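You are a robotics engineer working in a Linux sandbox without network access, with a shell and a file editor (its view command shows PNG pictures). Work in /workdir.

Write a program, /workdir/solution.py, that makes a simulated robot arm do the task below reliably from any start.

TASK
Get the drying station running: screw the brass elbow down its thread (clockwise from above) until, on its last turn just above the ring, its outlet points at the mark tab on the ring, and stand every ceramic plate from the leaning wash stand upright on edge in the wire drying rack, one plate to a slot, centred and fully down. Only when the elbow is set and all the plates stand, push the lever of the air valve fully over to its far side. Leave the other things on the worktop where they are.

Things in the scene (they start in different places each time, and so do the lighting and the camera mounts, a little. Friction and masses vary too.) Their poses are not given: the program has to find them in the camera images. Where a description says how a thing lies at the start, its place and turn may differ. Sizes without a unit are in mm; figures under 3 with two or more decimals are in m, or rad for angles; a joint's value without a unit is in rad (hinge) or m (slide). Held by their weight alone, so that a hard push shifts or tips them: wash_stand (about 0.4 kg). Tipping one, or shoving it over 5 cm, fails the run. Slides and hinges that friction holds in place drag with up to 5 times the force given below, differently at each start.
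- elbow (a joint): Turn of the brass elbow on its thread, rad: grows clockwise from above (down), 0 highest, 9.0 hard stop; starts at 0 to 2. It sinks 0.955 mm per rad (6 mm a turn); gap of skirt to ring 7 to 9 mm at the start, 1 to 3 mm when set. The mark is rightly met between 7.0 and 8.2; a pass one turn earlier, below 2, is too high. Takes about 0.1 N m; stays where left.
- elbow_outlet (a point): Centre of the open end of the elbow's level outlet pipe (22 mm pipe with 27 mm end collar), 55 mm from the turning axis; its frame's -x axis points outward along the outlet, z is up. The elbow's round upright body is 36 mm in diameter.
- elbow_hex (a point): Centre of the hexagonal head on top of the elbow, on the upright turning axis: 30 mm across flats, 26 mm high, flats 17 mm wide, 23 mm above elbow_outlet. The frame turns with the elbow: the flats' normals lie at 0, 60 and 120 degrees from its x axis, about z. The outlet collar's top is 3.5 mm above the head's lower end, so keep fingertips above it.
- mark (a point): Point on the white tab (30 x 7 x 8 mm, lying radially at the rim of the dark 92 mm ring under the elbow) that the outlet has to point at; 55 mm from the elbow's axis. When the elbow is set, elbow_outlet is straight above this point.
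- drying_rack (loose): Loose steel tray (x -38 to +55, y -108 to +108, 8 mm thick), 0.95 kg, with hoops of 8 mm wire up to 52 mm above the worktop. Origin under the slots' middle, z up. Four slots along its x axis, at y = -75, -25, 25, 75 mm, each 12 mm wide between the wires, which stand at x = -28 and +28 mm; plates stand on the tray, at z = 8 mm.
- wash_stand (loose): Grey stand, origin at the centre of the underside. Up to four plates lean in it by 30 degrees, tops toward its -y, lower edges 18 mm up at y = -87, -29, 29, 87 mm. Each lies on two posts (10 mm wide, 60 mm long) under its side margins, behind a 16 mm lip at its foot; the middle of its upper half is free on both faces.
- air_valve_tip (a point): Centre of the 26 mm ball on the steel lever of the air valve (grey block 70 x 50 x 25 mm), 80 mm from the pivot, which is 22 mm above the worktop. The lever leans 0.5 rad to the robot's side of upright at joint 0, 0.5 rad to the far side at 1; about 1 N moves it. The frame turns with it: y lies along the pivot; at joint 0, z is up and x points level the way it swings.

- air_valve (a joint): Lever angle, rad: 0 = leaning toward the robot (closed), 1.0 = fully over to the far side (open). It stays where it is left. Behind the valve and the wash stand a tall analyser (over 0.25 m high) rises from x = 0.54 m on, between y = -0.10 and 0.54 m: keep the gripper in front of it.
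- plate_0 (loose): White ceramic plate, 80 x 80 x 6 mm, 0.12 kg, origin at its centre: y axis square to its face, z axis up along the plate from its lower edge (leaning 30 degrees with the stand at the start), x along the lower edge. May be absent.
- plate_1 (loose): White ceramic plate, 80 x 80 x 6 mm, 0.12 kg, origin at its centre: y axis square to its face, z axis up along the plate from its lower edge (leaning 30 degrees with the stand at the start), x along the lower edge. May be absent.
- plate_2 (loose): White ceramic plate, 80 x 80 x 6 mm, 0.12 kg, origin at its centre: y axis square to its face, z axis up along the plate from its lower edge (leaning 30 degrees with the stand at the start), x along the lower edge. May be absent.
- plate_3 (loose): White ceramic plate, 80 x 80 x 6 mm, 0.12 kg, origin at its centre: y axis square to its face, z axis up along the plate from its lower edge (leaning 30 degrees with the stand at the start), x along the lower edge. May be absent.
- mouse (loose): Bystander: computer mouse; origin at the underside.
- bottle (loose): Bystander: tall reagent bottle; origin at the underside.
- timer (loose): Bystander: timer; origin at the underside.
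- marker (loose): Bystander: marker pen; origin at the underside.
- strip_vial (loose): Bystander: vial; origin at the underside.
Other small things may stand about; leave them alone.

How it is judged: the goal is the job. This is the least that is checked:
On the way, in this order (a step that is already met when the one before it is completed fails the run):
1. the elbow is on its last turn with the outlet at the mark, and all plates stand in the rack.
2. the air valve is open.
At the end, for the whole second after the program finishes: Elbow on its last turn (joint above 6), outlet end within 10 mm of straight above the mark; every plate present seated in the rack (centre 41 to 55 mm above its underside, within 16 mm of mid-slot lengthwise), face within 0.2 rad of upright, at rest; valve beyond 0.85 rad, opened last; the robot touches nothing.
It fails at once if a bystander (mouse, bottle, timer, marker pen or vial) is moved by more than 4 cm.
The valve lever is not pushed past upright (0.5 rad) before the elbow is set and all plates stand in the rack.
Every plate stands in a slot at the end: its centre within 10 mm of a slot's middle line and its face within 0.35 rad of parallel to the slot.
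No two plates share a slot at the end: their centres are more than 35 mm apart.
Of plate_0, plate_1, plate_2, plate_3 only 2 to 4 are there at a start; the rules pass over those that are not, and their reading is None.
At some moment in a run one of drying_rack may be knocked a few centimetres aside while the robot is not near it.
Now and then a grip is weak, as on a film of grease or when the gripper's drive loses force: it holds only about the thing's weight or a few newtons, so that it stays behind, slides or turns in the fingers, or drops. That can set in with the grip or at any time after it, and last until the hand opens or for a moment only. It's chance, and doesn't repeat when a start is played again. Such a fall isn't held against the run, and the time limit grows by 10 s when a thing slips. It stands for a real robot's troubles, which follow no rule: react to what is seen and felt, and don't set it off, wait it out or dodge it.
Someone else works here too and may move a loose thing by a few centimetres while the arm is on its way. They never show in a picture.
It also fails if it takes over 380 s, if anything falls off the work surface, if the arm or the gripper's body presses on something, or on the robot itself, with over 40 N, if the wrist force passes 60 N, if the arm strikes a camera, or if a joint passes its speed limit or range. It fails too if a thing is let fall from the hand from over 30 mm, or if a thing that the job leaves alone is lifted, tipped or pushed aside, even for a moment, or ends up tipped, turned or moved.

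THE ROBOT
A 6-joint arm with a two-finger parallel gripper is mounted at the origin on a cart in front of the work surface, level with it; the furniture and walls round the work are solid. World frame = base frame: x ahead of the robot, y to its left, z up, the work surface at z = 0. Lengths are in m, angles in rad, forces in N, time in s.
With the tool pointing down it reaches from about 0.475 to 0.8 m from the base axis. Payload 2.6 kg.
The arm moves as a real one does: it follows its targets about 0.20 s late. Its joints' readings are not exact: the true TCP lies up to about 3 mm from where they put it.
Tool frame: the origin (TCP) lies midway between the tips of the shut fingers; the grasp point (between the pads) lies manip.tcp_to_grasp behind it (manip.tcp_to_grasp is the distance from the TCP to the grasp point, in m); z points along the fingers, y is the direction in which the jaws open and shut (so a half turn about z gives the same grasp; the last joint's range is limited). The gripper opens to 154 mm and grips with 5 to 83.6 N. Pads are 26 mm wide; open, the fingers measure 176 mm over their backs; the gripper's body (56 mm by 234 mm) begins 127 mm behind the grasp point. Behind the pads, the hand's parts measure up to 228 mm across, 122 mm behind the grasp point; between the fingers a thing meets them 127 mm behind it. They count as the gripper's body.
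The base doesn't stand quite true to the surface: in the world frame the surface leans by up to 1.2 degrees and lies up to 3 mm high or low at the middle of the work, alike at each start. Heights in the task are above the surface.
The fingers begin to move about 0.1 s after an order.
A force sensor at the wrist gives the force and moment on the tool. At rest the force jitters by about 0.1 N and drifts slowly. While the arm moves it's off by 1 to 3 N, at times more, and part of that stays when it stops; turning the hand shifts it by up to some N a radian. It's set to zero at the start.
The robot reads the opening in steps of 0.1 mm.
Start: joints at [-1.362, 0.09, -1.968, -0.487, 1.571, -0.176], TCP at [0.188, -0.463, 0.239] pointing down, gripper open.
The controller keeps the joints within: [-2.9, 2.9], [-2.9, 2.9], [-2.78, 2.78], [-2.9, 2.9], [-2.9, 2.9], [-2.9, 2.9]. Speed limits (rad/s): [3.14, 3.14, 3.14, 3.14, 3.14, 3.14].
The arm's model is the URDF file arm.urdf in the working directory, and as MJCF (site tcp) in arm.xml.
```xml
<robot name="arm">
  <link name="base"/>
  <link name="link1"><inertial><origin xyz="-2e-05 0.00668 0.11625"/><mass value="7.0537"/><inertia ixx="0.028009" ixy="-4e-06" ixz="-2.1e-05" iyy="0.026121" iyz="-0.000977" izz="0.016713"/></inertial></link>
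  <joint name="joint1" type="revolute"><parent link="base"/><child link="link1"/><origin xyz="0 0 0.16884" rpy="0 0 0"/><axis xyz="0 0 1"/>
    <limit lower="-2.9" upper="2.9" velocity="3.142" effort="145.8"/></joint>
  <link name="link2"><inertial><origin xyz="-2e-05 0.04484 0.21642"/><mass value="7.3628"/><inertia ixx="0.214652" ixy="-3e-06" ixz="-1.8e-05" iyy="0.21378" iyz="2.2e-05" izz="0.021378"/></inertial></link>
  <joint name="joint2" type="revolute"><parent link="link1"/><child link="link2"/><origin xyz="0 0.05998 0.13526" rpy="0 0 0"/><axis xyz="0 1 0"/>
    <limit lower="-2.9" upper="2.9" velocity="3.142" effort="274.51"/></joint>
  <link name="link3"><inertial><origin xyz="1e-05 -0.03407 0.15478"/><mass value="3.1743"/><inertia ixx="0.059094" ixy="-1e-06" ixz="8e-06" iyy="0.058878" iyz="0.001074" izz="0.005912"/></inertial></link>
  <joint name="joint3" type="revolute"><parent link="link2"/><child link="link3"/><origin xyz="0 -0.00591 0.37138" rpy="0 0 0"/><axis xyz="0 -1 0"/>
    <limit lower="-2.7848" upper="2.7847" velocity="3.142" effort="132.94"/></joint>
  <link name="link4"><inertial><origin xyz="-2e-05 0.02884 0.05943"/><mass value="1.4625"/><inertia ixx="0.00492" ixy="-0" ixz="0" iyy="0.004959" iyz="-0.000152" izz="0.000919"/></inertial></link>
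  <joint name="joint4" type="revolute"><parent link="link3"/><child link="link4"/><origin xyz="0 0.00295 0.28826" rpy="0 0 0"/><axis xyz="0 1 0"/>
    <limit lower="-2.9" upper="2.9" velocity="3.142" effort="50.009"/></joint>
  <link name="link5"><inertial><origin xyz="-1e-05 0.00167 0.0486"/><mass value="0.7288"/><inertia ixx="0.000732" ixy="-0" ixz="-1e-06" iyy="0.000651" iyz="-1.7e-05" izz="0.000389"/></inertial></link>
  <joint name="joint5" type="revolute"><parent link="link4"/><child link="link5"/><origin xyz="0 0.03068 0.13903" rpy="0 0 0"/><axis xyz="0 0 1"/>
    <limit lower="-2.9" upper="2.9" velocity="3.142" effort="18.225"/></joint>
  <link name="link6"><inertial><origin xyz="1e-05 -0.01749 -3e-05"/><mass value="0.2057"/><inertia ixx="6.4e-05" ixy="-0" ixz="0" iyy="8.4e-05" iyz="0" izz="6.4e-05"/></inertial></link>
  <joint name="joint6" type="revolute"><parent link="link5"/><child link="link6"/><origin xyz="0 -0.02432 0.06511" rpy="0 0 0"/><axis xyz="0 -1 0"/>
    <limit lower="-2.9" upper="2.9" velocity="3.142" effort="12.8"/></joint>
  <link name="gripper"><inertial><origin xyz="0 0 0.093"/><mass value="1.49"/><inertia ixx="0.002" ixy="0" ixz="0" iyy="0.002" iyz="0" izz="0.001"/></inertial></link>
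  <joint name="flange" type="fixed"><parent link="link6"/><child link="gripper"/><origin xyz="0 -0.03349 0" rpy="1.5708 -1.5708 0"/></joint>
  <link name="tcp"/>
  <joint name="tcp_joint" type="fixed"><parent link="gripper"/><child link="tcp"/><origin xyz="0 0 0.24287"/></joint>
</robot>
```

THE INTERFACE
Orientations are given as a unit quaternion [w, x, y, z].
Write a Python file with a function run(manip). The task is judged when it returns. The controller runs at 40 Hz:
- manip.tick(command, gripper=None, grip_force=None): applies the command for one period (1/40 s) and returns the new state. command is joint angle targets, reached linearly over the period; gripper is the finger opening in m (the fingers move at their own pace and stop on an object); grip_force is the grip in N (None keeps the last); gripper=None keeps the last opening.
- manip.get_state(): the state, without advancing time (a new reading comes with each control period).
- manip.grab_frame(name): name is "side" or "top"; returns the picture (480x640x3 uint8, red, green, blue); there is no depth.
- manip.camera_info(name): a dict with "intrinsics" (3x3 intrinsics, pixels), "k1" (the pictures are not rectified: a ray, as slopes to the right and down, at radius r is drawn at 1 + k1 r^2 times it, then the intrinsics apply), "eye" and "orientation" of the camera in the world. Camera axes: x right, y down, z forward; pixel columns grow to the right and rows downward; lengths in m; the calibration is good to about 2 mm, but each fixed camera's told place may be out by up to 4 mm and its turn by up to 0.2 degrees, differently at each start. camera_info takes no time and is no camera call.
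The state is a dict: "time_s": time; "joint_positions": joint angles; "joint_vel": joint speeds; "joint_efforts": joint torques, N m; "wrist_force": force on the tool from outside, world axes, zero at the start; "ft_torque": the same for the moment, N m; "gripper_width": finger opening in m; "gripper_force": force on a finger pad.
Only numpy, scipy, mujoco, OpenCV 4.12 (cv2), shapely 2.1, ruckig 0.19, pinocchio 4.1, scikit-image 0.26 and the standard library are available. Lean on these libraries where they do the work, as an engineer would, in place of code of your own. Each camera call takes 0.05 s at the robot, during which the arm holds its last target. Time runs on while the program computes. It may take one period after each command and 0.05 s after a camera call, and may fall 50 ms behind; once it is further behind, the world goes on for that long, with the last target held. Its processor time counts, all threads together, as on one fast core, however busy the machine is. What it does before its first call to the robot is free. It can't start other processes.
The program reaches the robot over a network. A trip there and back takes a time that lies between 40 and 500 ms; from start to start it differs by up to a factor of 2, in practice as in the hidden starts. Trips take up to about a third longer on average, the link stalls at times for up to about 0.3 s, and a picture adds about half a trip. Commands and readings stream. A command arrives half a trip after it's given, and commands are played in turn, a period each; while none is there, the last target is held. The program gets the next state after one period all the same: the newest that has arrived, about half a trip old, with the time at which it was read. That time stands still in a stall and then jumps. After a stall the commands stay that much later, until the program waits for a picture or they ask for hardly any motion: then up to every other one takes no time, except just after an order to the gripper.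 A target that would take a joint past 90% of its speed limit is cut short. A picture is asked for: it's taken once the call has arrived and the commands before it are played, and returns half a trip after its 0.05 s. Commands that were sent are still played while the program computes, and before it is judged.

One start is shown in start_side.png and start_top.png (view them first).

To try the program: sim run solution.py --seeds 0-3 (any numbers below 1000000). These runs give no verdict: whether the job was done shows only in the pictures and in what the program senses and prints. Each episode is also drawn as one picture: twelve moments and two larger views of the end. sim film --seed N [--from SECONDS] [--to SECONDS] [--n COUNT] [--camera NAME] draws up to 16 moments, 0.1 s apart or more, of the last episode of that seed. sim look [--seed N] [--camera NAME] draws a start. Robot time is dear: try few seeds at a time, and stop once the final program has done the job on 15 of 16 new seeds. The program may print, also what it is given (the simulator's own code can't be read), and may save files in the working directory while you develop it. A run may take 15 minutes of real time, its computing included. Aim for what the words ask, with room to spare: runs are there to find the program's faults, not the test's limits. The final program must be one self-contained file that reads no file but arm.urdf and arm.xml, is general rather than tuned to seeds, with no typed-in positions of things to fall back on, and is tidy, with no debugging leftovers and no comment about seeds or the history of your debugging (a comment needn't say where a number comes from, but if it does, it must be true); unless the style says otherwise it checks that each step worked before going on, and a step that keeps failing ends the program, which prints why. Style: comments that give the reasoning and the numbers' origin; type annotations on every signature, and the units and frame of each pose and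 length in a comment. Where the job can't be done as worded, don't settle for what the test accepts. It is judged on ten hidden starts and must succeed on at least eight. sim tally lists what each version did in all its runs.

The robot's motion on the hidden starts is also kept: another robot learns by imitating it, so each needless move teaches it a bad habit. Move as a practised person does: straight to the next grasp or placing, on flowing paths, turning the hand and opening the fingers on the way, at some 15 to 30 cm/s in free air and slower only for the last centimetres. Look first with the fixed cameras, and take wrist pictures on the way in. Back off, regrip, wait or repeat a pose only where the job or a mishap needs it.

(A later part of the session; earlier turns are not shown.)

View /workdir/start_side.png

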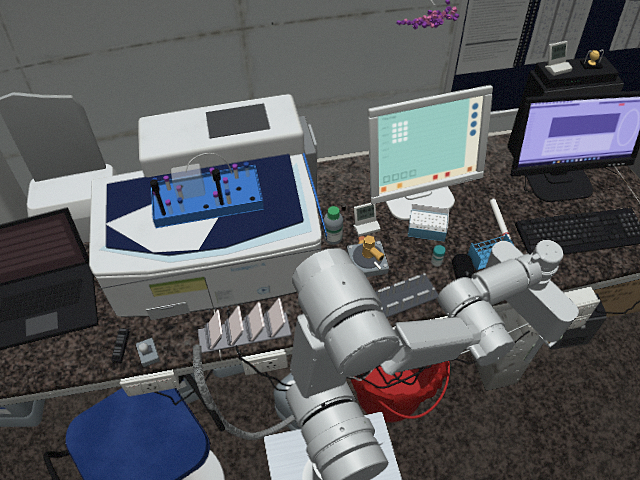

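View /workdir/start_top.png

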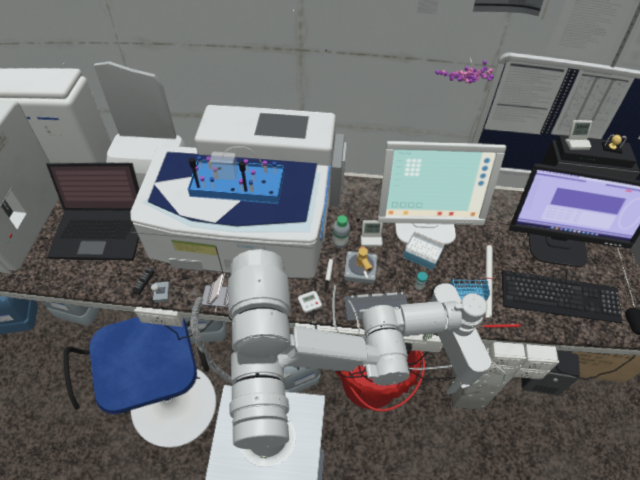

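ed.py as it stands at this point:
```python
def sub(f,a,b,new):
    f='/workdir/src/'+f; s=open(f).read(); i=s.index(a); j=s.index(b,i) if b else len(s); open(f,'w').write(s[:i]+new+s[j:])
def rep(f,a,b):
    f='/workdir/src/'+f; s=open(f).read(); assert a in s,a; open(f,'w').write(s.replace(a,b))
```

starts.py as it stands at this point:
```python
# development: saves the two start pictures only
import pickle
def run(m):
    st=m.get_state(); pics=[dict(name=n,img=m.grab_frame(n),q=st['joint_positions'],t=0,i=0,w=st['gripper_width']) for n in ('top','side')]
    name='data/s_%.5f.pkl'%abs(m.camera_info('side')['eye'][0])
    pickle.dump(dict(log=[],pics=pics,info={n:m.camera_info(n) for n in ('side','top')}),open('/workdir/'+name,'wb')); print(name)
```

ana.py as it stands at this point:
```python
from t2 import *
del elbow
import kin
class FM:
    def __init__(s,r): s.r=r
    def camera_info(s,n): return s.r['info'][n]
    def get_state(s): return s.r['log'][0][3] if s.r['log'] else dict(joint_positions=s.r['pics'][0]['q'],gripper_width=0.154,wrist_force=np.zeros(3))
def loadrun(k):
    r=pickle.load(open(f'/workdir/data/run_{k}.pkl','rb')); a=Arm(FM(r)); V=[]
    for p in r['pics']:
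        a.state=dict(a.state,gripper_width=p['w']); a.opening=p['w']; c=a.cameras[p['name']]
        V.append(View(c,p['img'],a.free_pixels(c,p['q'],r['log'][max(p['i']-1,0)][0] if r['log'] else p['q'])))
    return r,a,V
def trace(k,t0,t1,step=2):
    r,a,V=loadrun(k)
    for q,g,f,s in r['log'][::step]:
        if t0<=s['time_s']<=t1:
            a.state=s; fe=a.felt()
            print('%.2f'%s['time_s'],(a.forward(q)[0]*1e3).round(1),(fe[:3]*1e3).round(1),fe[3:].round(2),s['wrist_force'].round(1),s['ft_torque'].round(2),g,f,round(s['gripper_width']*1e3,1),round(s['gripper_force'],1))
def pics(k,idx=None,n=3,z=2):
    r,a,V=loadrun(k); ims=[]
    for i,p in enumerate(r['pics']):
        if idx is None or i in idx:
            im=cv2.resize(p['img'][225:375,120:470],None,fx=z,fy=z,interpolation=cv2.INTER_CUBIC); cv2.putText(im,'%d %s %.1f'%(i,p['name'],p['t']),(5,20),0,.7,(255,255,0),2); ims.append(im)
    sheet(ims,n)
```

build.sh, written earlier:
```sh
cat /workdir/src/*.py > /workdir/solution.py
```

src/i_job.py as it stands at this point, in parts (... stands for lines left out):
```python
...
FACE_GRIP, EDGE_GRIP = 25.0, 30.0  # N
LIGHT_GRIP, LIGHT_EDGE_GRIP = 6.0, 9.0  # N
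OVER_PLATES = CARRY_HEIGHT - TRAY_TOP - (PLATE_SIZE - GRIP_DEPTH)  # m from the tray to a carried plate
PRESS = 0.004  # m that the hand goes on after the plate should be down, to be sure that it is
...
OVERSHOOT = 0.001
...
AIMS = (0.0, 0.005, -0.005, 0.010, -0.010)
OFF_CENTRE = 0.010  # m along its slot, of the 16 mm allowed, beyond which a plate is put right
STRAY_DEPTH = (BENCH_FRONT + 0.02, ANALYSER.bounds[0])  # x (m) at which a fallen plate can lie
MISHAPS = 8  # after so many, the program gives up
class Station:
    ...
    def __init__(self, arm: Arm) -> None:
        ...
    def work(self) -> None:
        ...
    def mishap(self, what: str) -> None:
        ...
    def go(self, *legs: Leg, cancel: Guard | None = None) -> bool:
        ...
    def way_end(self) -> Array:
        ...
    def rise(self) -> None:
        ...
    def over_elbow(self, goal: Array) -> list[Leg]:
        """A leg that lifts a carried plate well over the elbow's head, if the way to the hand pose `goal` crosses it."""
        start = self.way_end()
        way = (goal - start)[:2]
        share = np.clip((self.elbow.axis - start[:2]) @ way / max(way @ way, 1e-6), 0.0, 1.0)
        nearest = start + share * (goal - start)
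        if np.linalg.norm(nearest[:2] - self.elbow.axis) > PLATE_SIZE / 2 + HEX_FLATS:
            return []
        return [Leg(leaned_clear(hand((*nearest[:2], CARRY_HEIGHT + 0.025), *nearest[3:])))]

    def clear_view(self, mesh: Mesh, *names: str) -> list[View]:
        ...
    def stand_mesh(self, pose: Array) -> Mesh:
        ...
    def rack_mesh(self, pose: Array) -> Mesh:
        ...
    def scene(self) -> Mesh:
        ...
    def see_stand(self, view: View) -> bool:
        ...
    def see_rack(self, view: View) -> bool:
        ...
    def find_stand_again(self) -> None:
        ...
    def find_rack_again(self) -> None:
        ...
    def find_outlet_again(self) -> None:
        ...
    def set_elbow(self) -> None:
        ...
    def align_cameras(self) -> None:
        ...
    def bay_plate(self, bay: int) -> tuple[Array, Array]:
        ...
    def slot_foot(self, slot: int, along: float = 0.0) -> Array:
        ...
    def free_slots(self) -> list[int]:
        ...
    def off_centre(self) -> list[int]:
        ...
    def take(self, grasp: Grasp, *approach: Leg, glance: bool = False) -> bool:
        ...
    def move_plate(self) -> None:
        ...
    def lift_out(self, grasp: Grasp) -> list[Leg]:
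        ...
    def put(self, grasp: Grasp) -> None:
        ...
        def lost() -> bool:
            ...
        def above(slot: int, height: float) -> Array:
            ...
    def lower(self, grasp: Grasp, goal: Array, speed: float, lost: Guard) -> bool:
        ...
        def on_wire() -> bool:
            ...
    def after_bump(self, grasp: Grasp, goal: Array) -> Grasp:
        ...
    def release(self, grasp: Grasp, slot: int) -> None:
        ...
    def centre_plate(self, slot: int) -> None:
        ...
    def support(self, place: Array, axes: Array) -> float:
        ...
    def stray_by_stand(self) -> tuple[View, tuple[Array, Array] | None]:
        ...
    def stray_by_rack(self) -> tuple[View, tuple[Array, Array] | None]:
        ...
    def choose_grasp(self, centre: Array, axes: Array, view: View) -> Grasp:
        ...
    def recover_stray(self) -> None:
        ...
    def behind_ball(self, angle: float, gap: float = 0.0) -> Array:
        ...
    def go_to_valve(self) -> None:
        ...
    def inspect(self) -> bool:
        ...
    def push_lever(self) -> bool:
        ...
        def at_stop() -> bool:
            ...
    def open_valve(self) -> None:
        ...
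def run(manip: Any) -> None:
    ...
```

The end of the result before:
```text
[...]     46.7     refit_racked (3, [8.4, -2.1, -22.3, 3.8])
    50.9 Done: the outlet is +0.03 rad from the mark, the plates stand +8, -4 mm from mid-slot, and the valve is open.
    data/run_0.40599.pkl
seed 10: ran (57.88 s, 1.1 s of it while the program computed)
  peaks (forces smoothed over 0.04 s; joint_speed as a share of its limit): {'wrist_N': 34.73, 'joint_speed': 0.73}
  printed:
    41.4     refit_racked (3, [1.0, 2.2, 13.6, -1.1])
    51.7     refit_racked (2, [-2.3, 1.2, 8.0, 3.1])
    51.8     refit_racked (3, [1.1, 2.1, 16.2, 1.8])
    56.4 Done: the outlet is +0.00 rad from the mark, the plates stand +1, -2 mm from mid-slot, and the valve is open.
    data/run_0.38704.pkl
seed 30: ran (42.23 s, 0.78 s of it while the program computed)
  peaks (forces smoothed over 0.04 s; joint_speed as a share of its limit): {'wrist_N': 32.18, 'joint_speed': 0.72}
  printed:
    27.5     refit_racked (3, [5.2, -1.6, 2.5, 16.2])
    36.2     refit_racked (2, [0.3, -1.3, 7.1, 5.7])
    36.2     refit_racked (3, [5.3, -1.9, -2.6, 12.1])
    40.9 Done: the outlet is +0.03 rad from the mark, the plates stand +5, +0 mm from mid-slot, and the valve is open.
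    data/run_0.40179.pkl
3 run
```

```bash
cd /workdir && python - <<'E'
from ed import *
rep('i_job.py','''"""A leg that lifts a carried plate well over the elbow's head, if the way to the hand pose `goal` crosses it."""''','''"""A leg that lifts a carried plate well over the elbow, if the way to the hand pose `goal` crosses it."""''')
E
sh build.sh; sim run starts.py --seeds 140-199 | grep -E "^seed.*ran|data/" | paste - - | awk '{print $2,$NF}' > starts2.txt; for f in data/s_*.pkl; do cp $f data/run_$(basename $f); done
cat > t8b.py <<'E'
from ana import *
keys=[(l.split()[0][:-1],l.split()[1][5:-4]) for l in open('starts2.txt')]
ims=[]
for s,k in keys:
    r,a,V=loadrun(k); t,sd=V[:2]; out=[s]; bays='x'
    try:
        b,c=find_valve(t),find_valve(sd); out+=[b[:3].round(2),((c-b)[:2]*1e3).round(0)]
        e=find_elbow(t); out+=[e[:2].round(3),round(6.6+wrap(e[3]-e[4]-6.6),2)]
        p,bays=find_stand(sd); out+=[p.round(3),bays,hidden_bays(sd,p) or '',round(fit([sd],lambda p:stand_model(p,bays),p,POSE_STEPS)[1],2)]
    except Failure as f: out.append(f)
    print(*out)
    im=cv2.resize(sd.image[235:365,140:460],None,fx=1,fy=1); cv2.putText(im,'%s %s'%(s,bays),(5,15),0,.5,(255,255,0),1); ims.append(im)
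sheet(ims,6)
E
python t8b.py
```

View /tmp/a.png

```text
140 [ 0.47  0.4  -0.02] [ 3. -1.] [ 0.632 -0.265] 7.57 [ 0.48   0.138 -0.098] {2, 3}  0.94
141 [ 0.46  0.37 -0.18] [ 1. -0.] [ 0.602 -0.267] 6.76 [ 0.476  0.17  -0.087] {0, 3}  0.94
142 [0.46 0.42 0.18] [3. 3.] [ 0.611 -0.259] 7.19 [ 0.471  0.169 -0.057] {0, 1, 2, 3}  0.96
143 [ 0.45  0.42 -0.05] [-5. -4.] [ 0.653 -0.266] 5.83 [0.46  0.189 0.071] {0, 2}  0.94
144 [ 0.45  0.4  -0.02] [11. -6.] [ 0.637 -0.259] 6.23 [ 0.471  0.165 -0.015] {0, 2}  0.95
145 [ 0.46  0.41 -0.18] [9. 2.] [ 0.621 -0.247] 6.74 [ 0.474  0.193 -0.057] {0, 1}  0.96
146 [0.45 0.45 0.17] [-1. -6.] [ 0.62  -0.265] 6.43 [0.461 0.253 0.112] {0, 1, 2, 3}  0.9
147 [0.47 0.39 0.14] [10.  7.] [ 0.641 -0.31 ] 5.98 [ 0.484  0.184 -0.048] {0, 1, 2, 3}  0.93
148 [ 0.46  0.39 -0.07] [5. 2.] [ 0.632 -0.313] 6.26 [0.472 0.165 0.034] {0, 1, 2, 3}  0.95
149 [0.45 0.44 0.19] [ 3. -5.] [ 0.628 -0.305] 5.91 [0.474 0.188 0.01 ] {1, 2}  0.94
150 [ 0.47  0.4  -0.12] [-8.  3.] [ 0.639 -0.282] 7.42 [0.465 0.164 0.082] {1, 2, 3}  0.97
151 [0.47 0.41 0.04] [ 1. -7.] [ 0.638 -0.278] 6.26 [0.47  0.189 0.011] {1, 2}  0.86
152 [ 0.46  0.38 -0.07] [9. 3.] [ 0.632 -0.318] 7.08 [0.473 0.184 0.057] {0, 3}  0.93
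153 [0.46 0.34 0.22] [ 1. -3.] [ 0.638 -0.28 ] 5.69 [ 0.476  0.141 -0.032] {0, 1, 2, 3}  0.92
154 [ 0.47  0.37 -0.13] [12. -5.] [ 0.597 -0.363] 5.41 [0.464 0.123 0.006] {0, 1, 2} {0} 0.94
155 [ 0.47  0.41 -0.01] [-1.  3.] [ 0.634 -0.313] 5.63 [ 0.474  0.184 -0.027] {0, 1}  0.94
156 [0.47 0.39 0.07] [-9.  1.] [ 0.624 -0.342] 6.87 [ 0.46   0.242 -0.078] {0, 1}  0.9
157 [ 0.47  0.4  -0.21] [-9.  6.] [ 0.624 -0.282] 5.63 [ 0.47   0.143 -0.021] {0, 1, 2, 3}  0.95
158 [0.47 0.37 0.03] [6. 2.] [ 0.635 -0.288] 6.74 [0.481 0.16  0.001] {0, 1, 2, 3}  0.93
159 [ 0.46  0.37 -0.09] [5. 4.] [ 0.625 -0.23 ] 6.79 [ 0.467  0.138 -0.071] {1, 3}  0.93
160 [ 0.45  0.43 -0.09] [9. 3.] [ 0.637 -0.244] 7.21 [0.467 0.179 0.015] {1, 2, 3}  0.95
161 [ 0.48  0.43 -0.11] [-1. -1.] [ 0.641 -0.279] 6.96 [0.478 0.23  0.038] {0, 1, 2}  0.94
162 [0.47 0.38 0.09] [-2. -7.] [ 0.632 -0.298] 6.71 [ 0.471  0.144 -0.068] {0, 3}  0.95
163 [ 0.47  0.41 -0.02] [1. 5.] [ 0.611 -0.321] 7.05 [ 0.464  0.2   -0.063] {1, 3}  0.94
164 [ 0.45  0.42 -0.01] [8. 3.] [ 0.616 -0.257] 7.91 [ 0.471  0.173 -0.007] {0, 2}  0.95
165 [0.47 0.38 0.1 ] [2. 5.] [ 0.641 -0.25 ] 5.08 [0.481 0.17  0.035] {1, 3}  0.95
166 [ 0.47  0.39 -0.22] [1. 1.] [ 0.635 -0.289] 7.32 [ 0.47   0.152 -0.069] {0, 1, 2, 3}  0.95
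167 [ 0.46  0.4  -0.13] [ 5. 11.] [ 0.631 -0.243] 5.43 [ 0.458  0.173 -0.007] {0, 1, 2, 3}  0.96
168 [0.45 0.43 0.22] [-2. -6.] [ 0.625 -0.295] 7.41 [ 0.458  0.209 -0.046] {0, 2, 3}  0.94
169 [ 0.46 -0.06 -0.39] [ 23. 480.] [ 0.63 -0.27] 5.78 [ 0.478  0.242 -0.1  ] {0, 1, 2, 3}  0.96
170 [0.47 0.42 0.02] [-2. -5.] [ 0.649 -0.237] 6.79 [ 0.474  0.184 -0.09 ] {0, 1, 2, 3}  0.92
171 [ 0.47  0.4  -0.11] [1. 0.] [ 0.632 -0.255] 5.89 [0.472 0.145 0.005] {0, 1, 2, 3}  0.94
172 [ 0.46  0.41 -0.04] [ 1. -5.] [ 0.629 -0.307] 6.8 [0.47  0.18  0.097] {0, 1, 2, 3}  0.95
173 [ 0.47  0.36 -0.12] [-5.  1.] [ 0.647 -0.26 ] 6.16 [ 0.45   0.161 -0.047] {0, 1, 2, 3}  0.96
174 [ 0.47  0.42 -0.  ] [-4. -2.] [ 0.601 -0.308] 5.46 [ 0.469  0.167 -0.067] {0, 1, 2, 3}  0.97
175 [0.47 0.38 0.09] [1. 7.] [ 0.639 -0.27 ] 7.38 [0.472 0.175 0.087] {0, 2}  0.95
176 [0.48 0.37 0.09] [-3.  4.] [ 0.654 -0.262] 7.53 [ 0.478  0.156 -0.062] {0, 1, 2, 3}  0.95
177 [0.47 0.38 0.11] [-2. -0.] [ 0.644 -0.285] 7.68 [0.472 0.184 0.003] {0, 1, 2, 3}  0.92
178 [0.45 0.45 0.13] [7. 3.] [ 0.603 -0.292] 7.06 [ 0.456  0.236 -0.019] {0, 2, 3}  0.95
179 [ 0.48  0.44 -0.22] [-3.  2.] [ 0.635 -0.265] 6.37 [ 0.478  0.191 -0.032] {0, 3}  0.92
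180 [ 0.46  0.43 -0.19] [2. 3.] [ 0.629 -0.325] 5.35 [ 0.462  0.207 -0.011] {0, 1, 2}  0.96
181 [0.47 0.38 0.05] [ 7. -6.] [ 0.614 -0.33 ] 6.9 [ 0.477  0.164 -0.013] {0, 1, 3}  0.94
182 [0.46 0.42 0.16] [ 6. -6.] [ 0.631 -0.24 ] 6.55 [0.479 0.133 0.049] {0, 2, 3}  0.95
183 [ 0.47  0.37 -0.15] [-8. -8.] [ 0.648 -0.25 ] 6.64 [ 0.478  0.13  -0.07 ] {0, 1, 2} {0} 0.94
184 [0.48 0.42 0.08] [-1. -8.] [ 0.638 -0.251] 7.23 [ 0.48   0.168 -0.107] {2, 3}  0.9
185 [ 0.47  0.41 -0.11] [-2.  6.] [ 0.571 -0.237] 6.42 [0.465 0.143 0.076] {0, 1, 3}  0.96
186 [0.47 0.39 0.06] [10.  2.] [ 0.646 -0.299] 6.64 [ 0.478  0.159 -0.092] {0, 1, 2, 3}  0.95
187 [0.47 0.4  0.06] [-1. -4.] [ 0.631 -0.295] 7.34 the wash stand and its plates are not to be seen
188 [0.46 0.4  0.09] [0. 5.] [ 0.645 -0.306] 5.79 [ 0.461  0.211 -0.049] {0, 1, 2, 3}  0.96
189 [ 0.47  0.4  -0.17] [-5. -5.] [ 0.623 -0.266] 7.05 [ 0.462  0.139 -0.097] {0, 1, 3}  0.94
190 [0.48 0.4  0.02] [-12.  -4.] [ 0.642 -0.243] 6.56 [0.475 0.142 0.021] {0, 1, 2, 3}  0.94
191 [0.45 0.41 0.1 ] [3. 4.] [ 0.634 -0.273] 7.02 [0.471 0.183 0.063] {2, 3}  0.94
192 [ 0.45  0.45 -0.11] [ 3. -1.] [ 0.641 -0.261] 7.18 [0.47  0.229 0.057] {0, 3}  0.95
193 [0.45 0.38 0.21] [-1.  3.] [ 0.639 -0.278] 6.44 [ 0.464  0.172 -0.053] {0, 1, 2, 3}  0.94
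194 [0.46 0.42 0.08] [4. 4.] [ 0.645 -0.27 ] 5.96 [ 0.458  0.205 -0.069] {0, 1, 2, 3}  0.96
195 [ 0.48  0.41 -0.19] [-7.  3.] [ 0.642 -0.288] 6.27 [ 0.453  0.174 -0.011] {0, 1, 2, 3}  0.96
196 [0.48 0.4  0.13] [-1.  7.] [ 0.62  -0.241] 7.54 [0.481 0.188 0.019] {2, 3}  0.93
197 [0.46 0.4  0.02] [15.  4.] [ 0.617 -0.29 ] 8.11 [ 0.476  0.183 -0.094] {0, 1, 2, 3}  0.96
198 [0.45 0.45 0.06] [-3.  1.] [ 0.626 -0.24 ] 7.42 [0.476 0.215 0.069] {0, 1, 2, 3}  0.95
199 [ 0.47  0.39 -0.17] [-3.  8.] [ 0.63  -0.254] 7.35 [ 0.468  0.195 -0.068] {0, 1, 2, 3}  0.96
```

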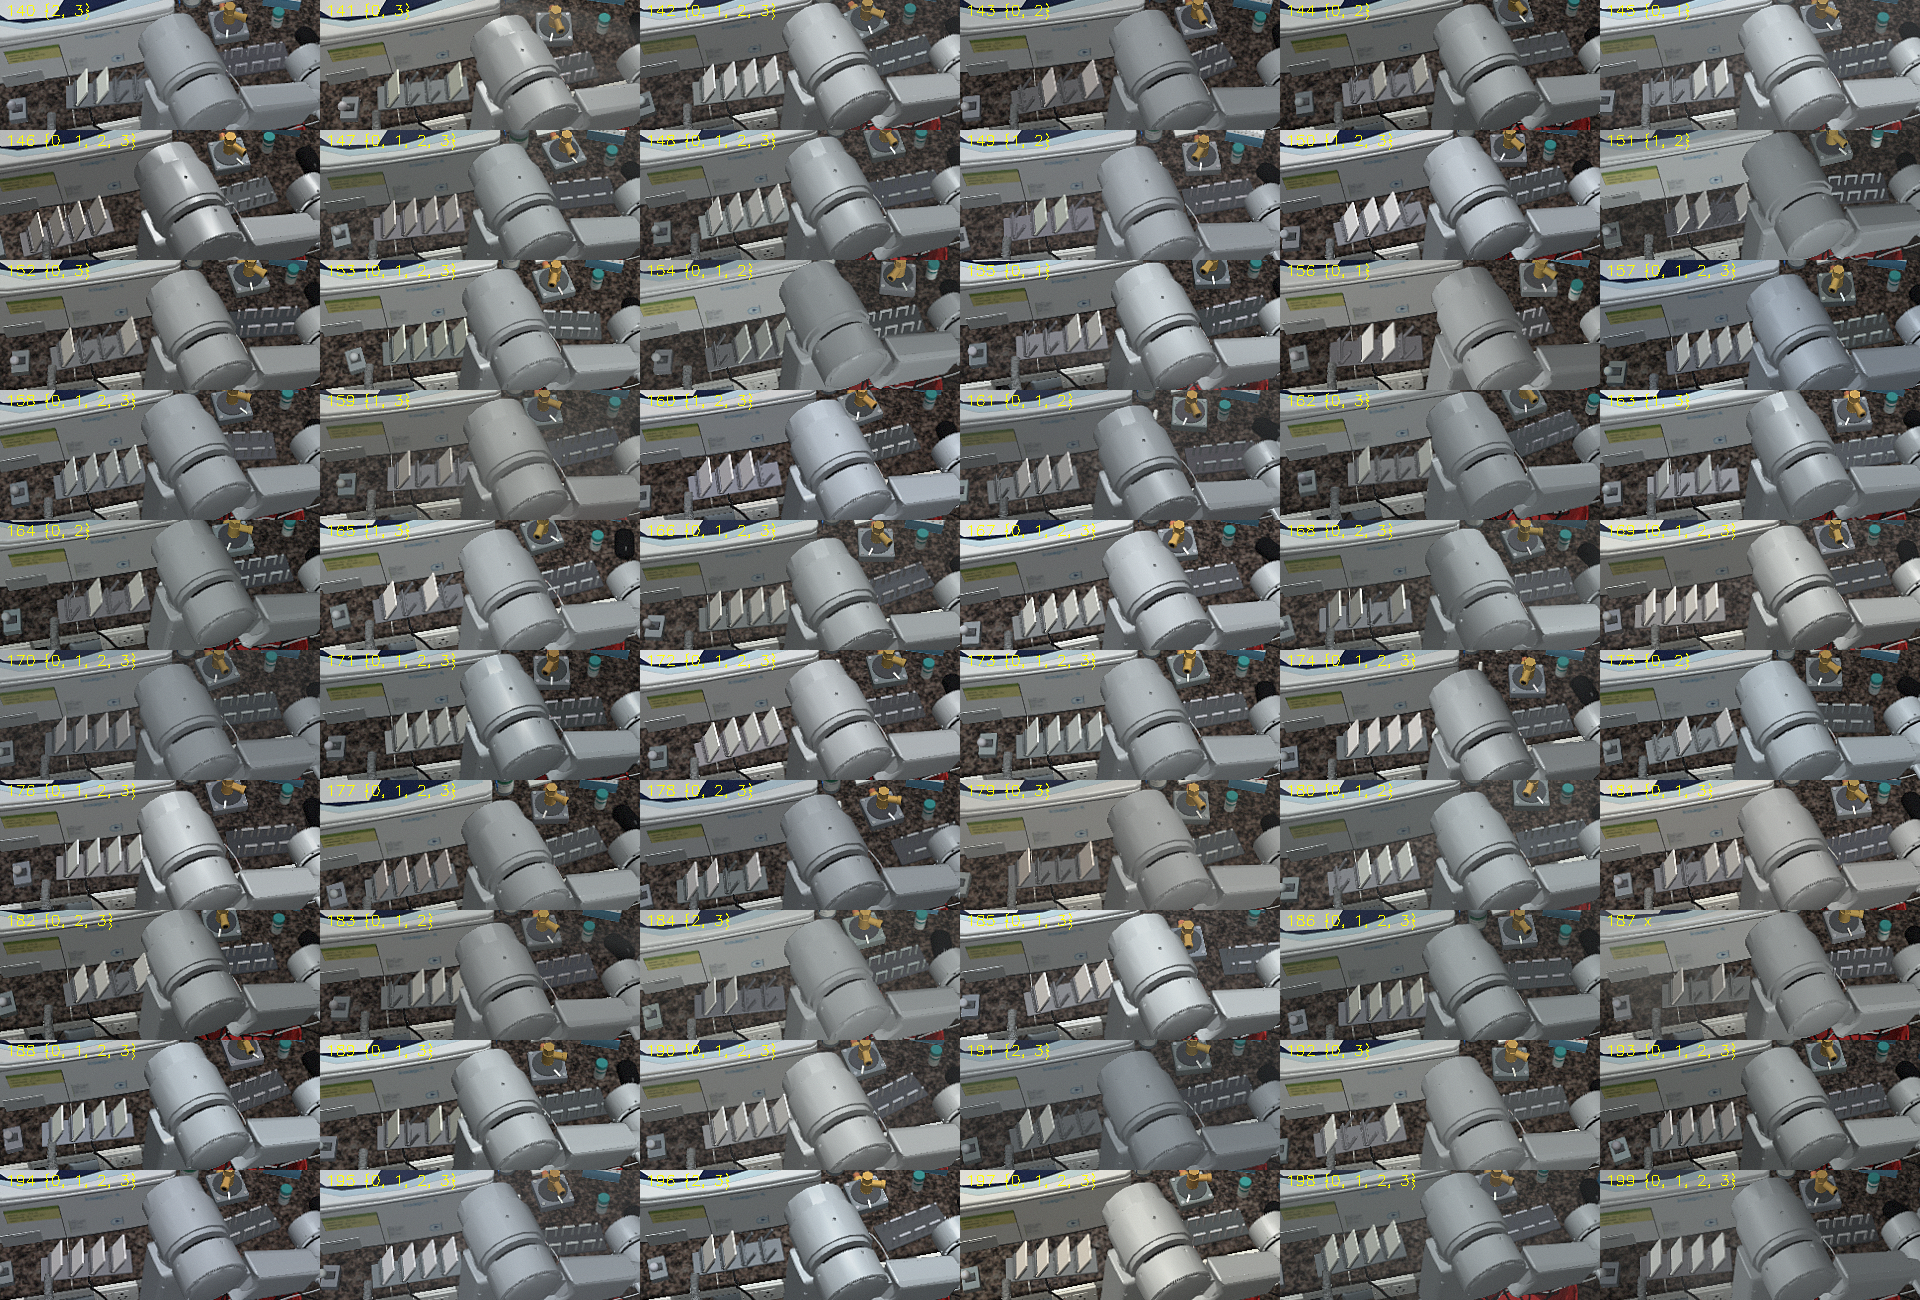

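```bash
cd /workdir && cat > t17.py <<'E'
from ana import *
K={l.split()[0][:-1]:l.split()[1][5:-4] for l in open('starts2.txt')}; ims=[]
for s in ('151','156','187'):
    r,a,V=loadrun(K[s]); view=V[1]; every={0,1,2,3}
    kinds = [(set(bays), yaw) for count in (2, 3, 4) for bays in combinations(every, count) for yaw in YAWS[2:-2]]
    i, place, sc = search(view, [stand_model((0, 0, yaw), bays) for bays, yaw in kinds], BEFORE_ANALYSER, 0.03)
    first, l = fit([view], lambda p: stand_model(p, kinds[i][0]), [*place, kinds[i][1]], POSE_STEPS, 12)
    poses = [first + (*(turn(Z, first[2]) @ Y)[:2] * shift, 0) for shift in (0, BAYS[0] - BAYS[1], BAYS[1] - BAYS[0])]
    fillings = [filled_bays(view, pose, every) for pose in poses]
    print(s,kinds[i],place,sc,first,l,fillings,mismatch(view, [stand_model(*pair) for pair in zip(poses, fillings)]))
    ims+=[show(view,stand_model(p,f),4) for p,f in zip(poses,fillings)]
r,a,V=loadrun(K['169']); v=V[0]
print(search(v, [valve_model(np.array([0, 0, yaw, 0])) for yaw in YAWS[::2]], BEFORE_ANALYSER, 0.04),search(v, [valve_model(np.array([0, 0, yaw, 0])) for yaw in YAWS[::2]], (0.39,.54,.2,.58), 0.04))
p=find_valve(V[1]); print(p,fit([v],valve_model,p,(0.001, 0.001, 0.03, 0), 12),fit([v],valve_model,find_valve(v),(0.001, 0.001, 0.03, 0), 12))
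ims.append(cv2.resize(v.image[250:350,130:350],None,fx=3.5,fy=3.5))
sheet(ims,2)
E
python t17.py
```

View /tmp/a.png

```text
151 ({0, 1}, np.float64(0.14999999999999986)) [0.444 0.245] 0.464932382106781 [0.4573 0.247  0.0934] 0.8183467984199524 [set(), {1, 2}, {1, 2, 3}] [5344.687  3063.5767 5029.9639]
156 ({1, 2}, np.float64(-1.1102230246251565e-16)) [0.45  0.182] 0.6411375999450684 [ 0.4556  0.1835 -0.074 ] 0.9572317600250244 [set(), set(), {0, 1}] [3549.6052 4938.5    3271.9341]
187 ({0, 1, 2}, np.float64(0.14999999999999986)) [0.447 0.218] 0.405934602022171 [0.448  0.2189 0.1518] 0.5914314985275269 [{0, 1, 2}, {1, 2, 3}, {0, 1}] [2992.7017 2855.8989 3236.0269]
(1, array([ 0.456, -0.055]), 0.8274480700492859) (2, array([0.477, 0.426]), 0.8405413031578064)
[0.4784 0.423  0.0461 0.    ] (array([0.4733, 0.4226, 0.0563, 0.    ]), 0.9094657897949219) (array([ 0.4555, -0.057 , -0.3772,  0.    ]), 0.8553460836410522)
```

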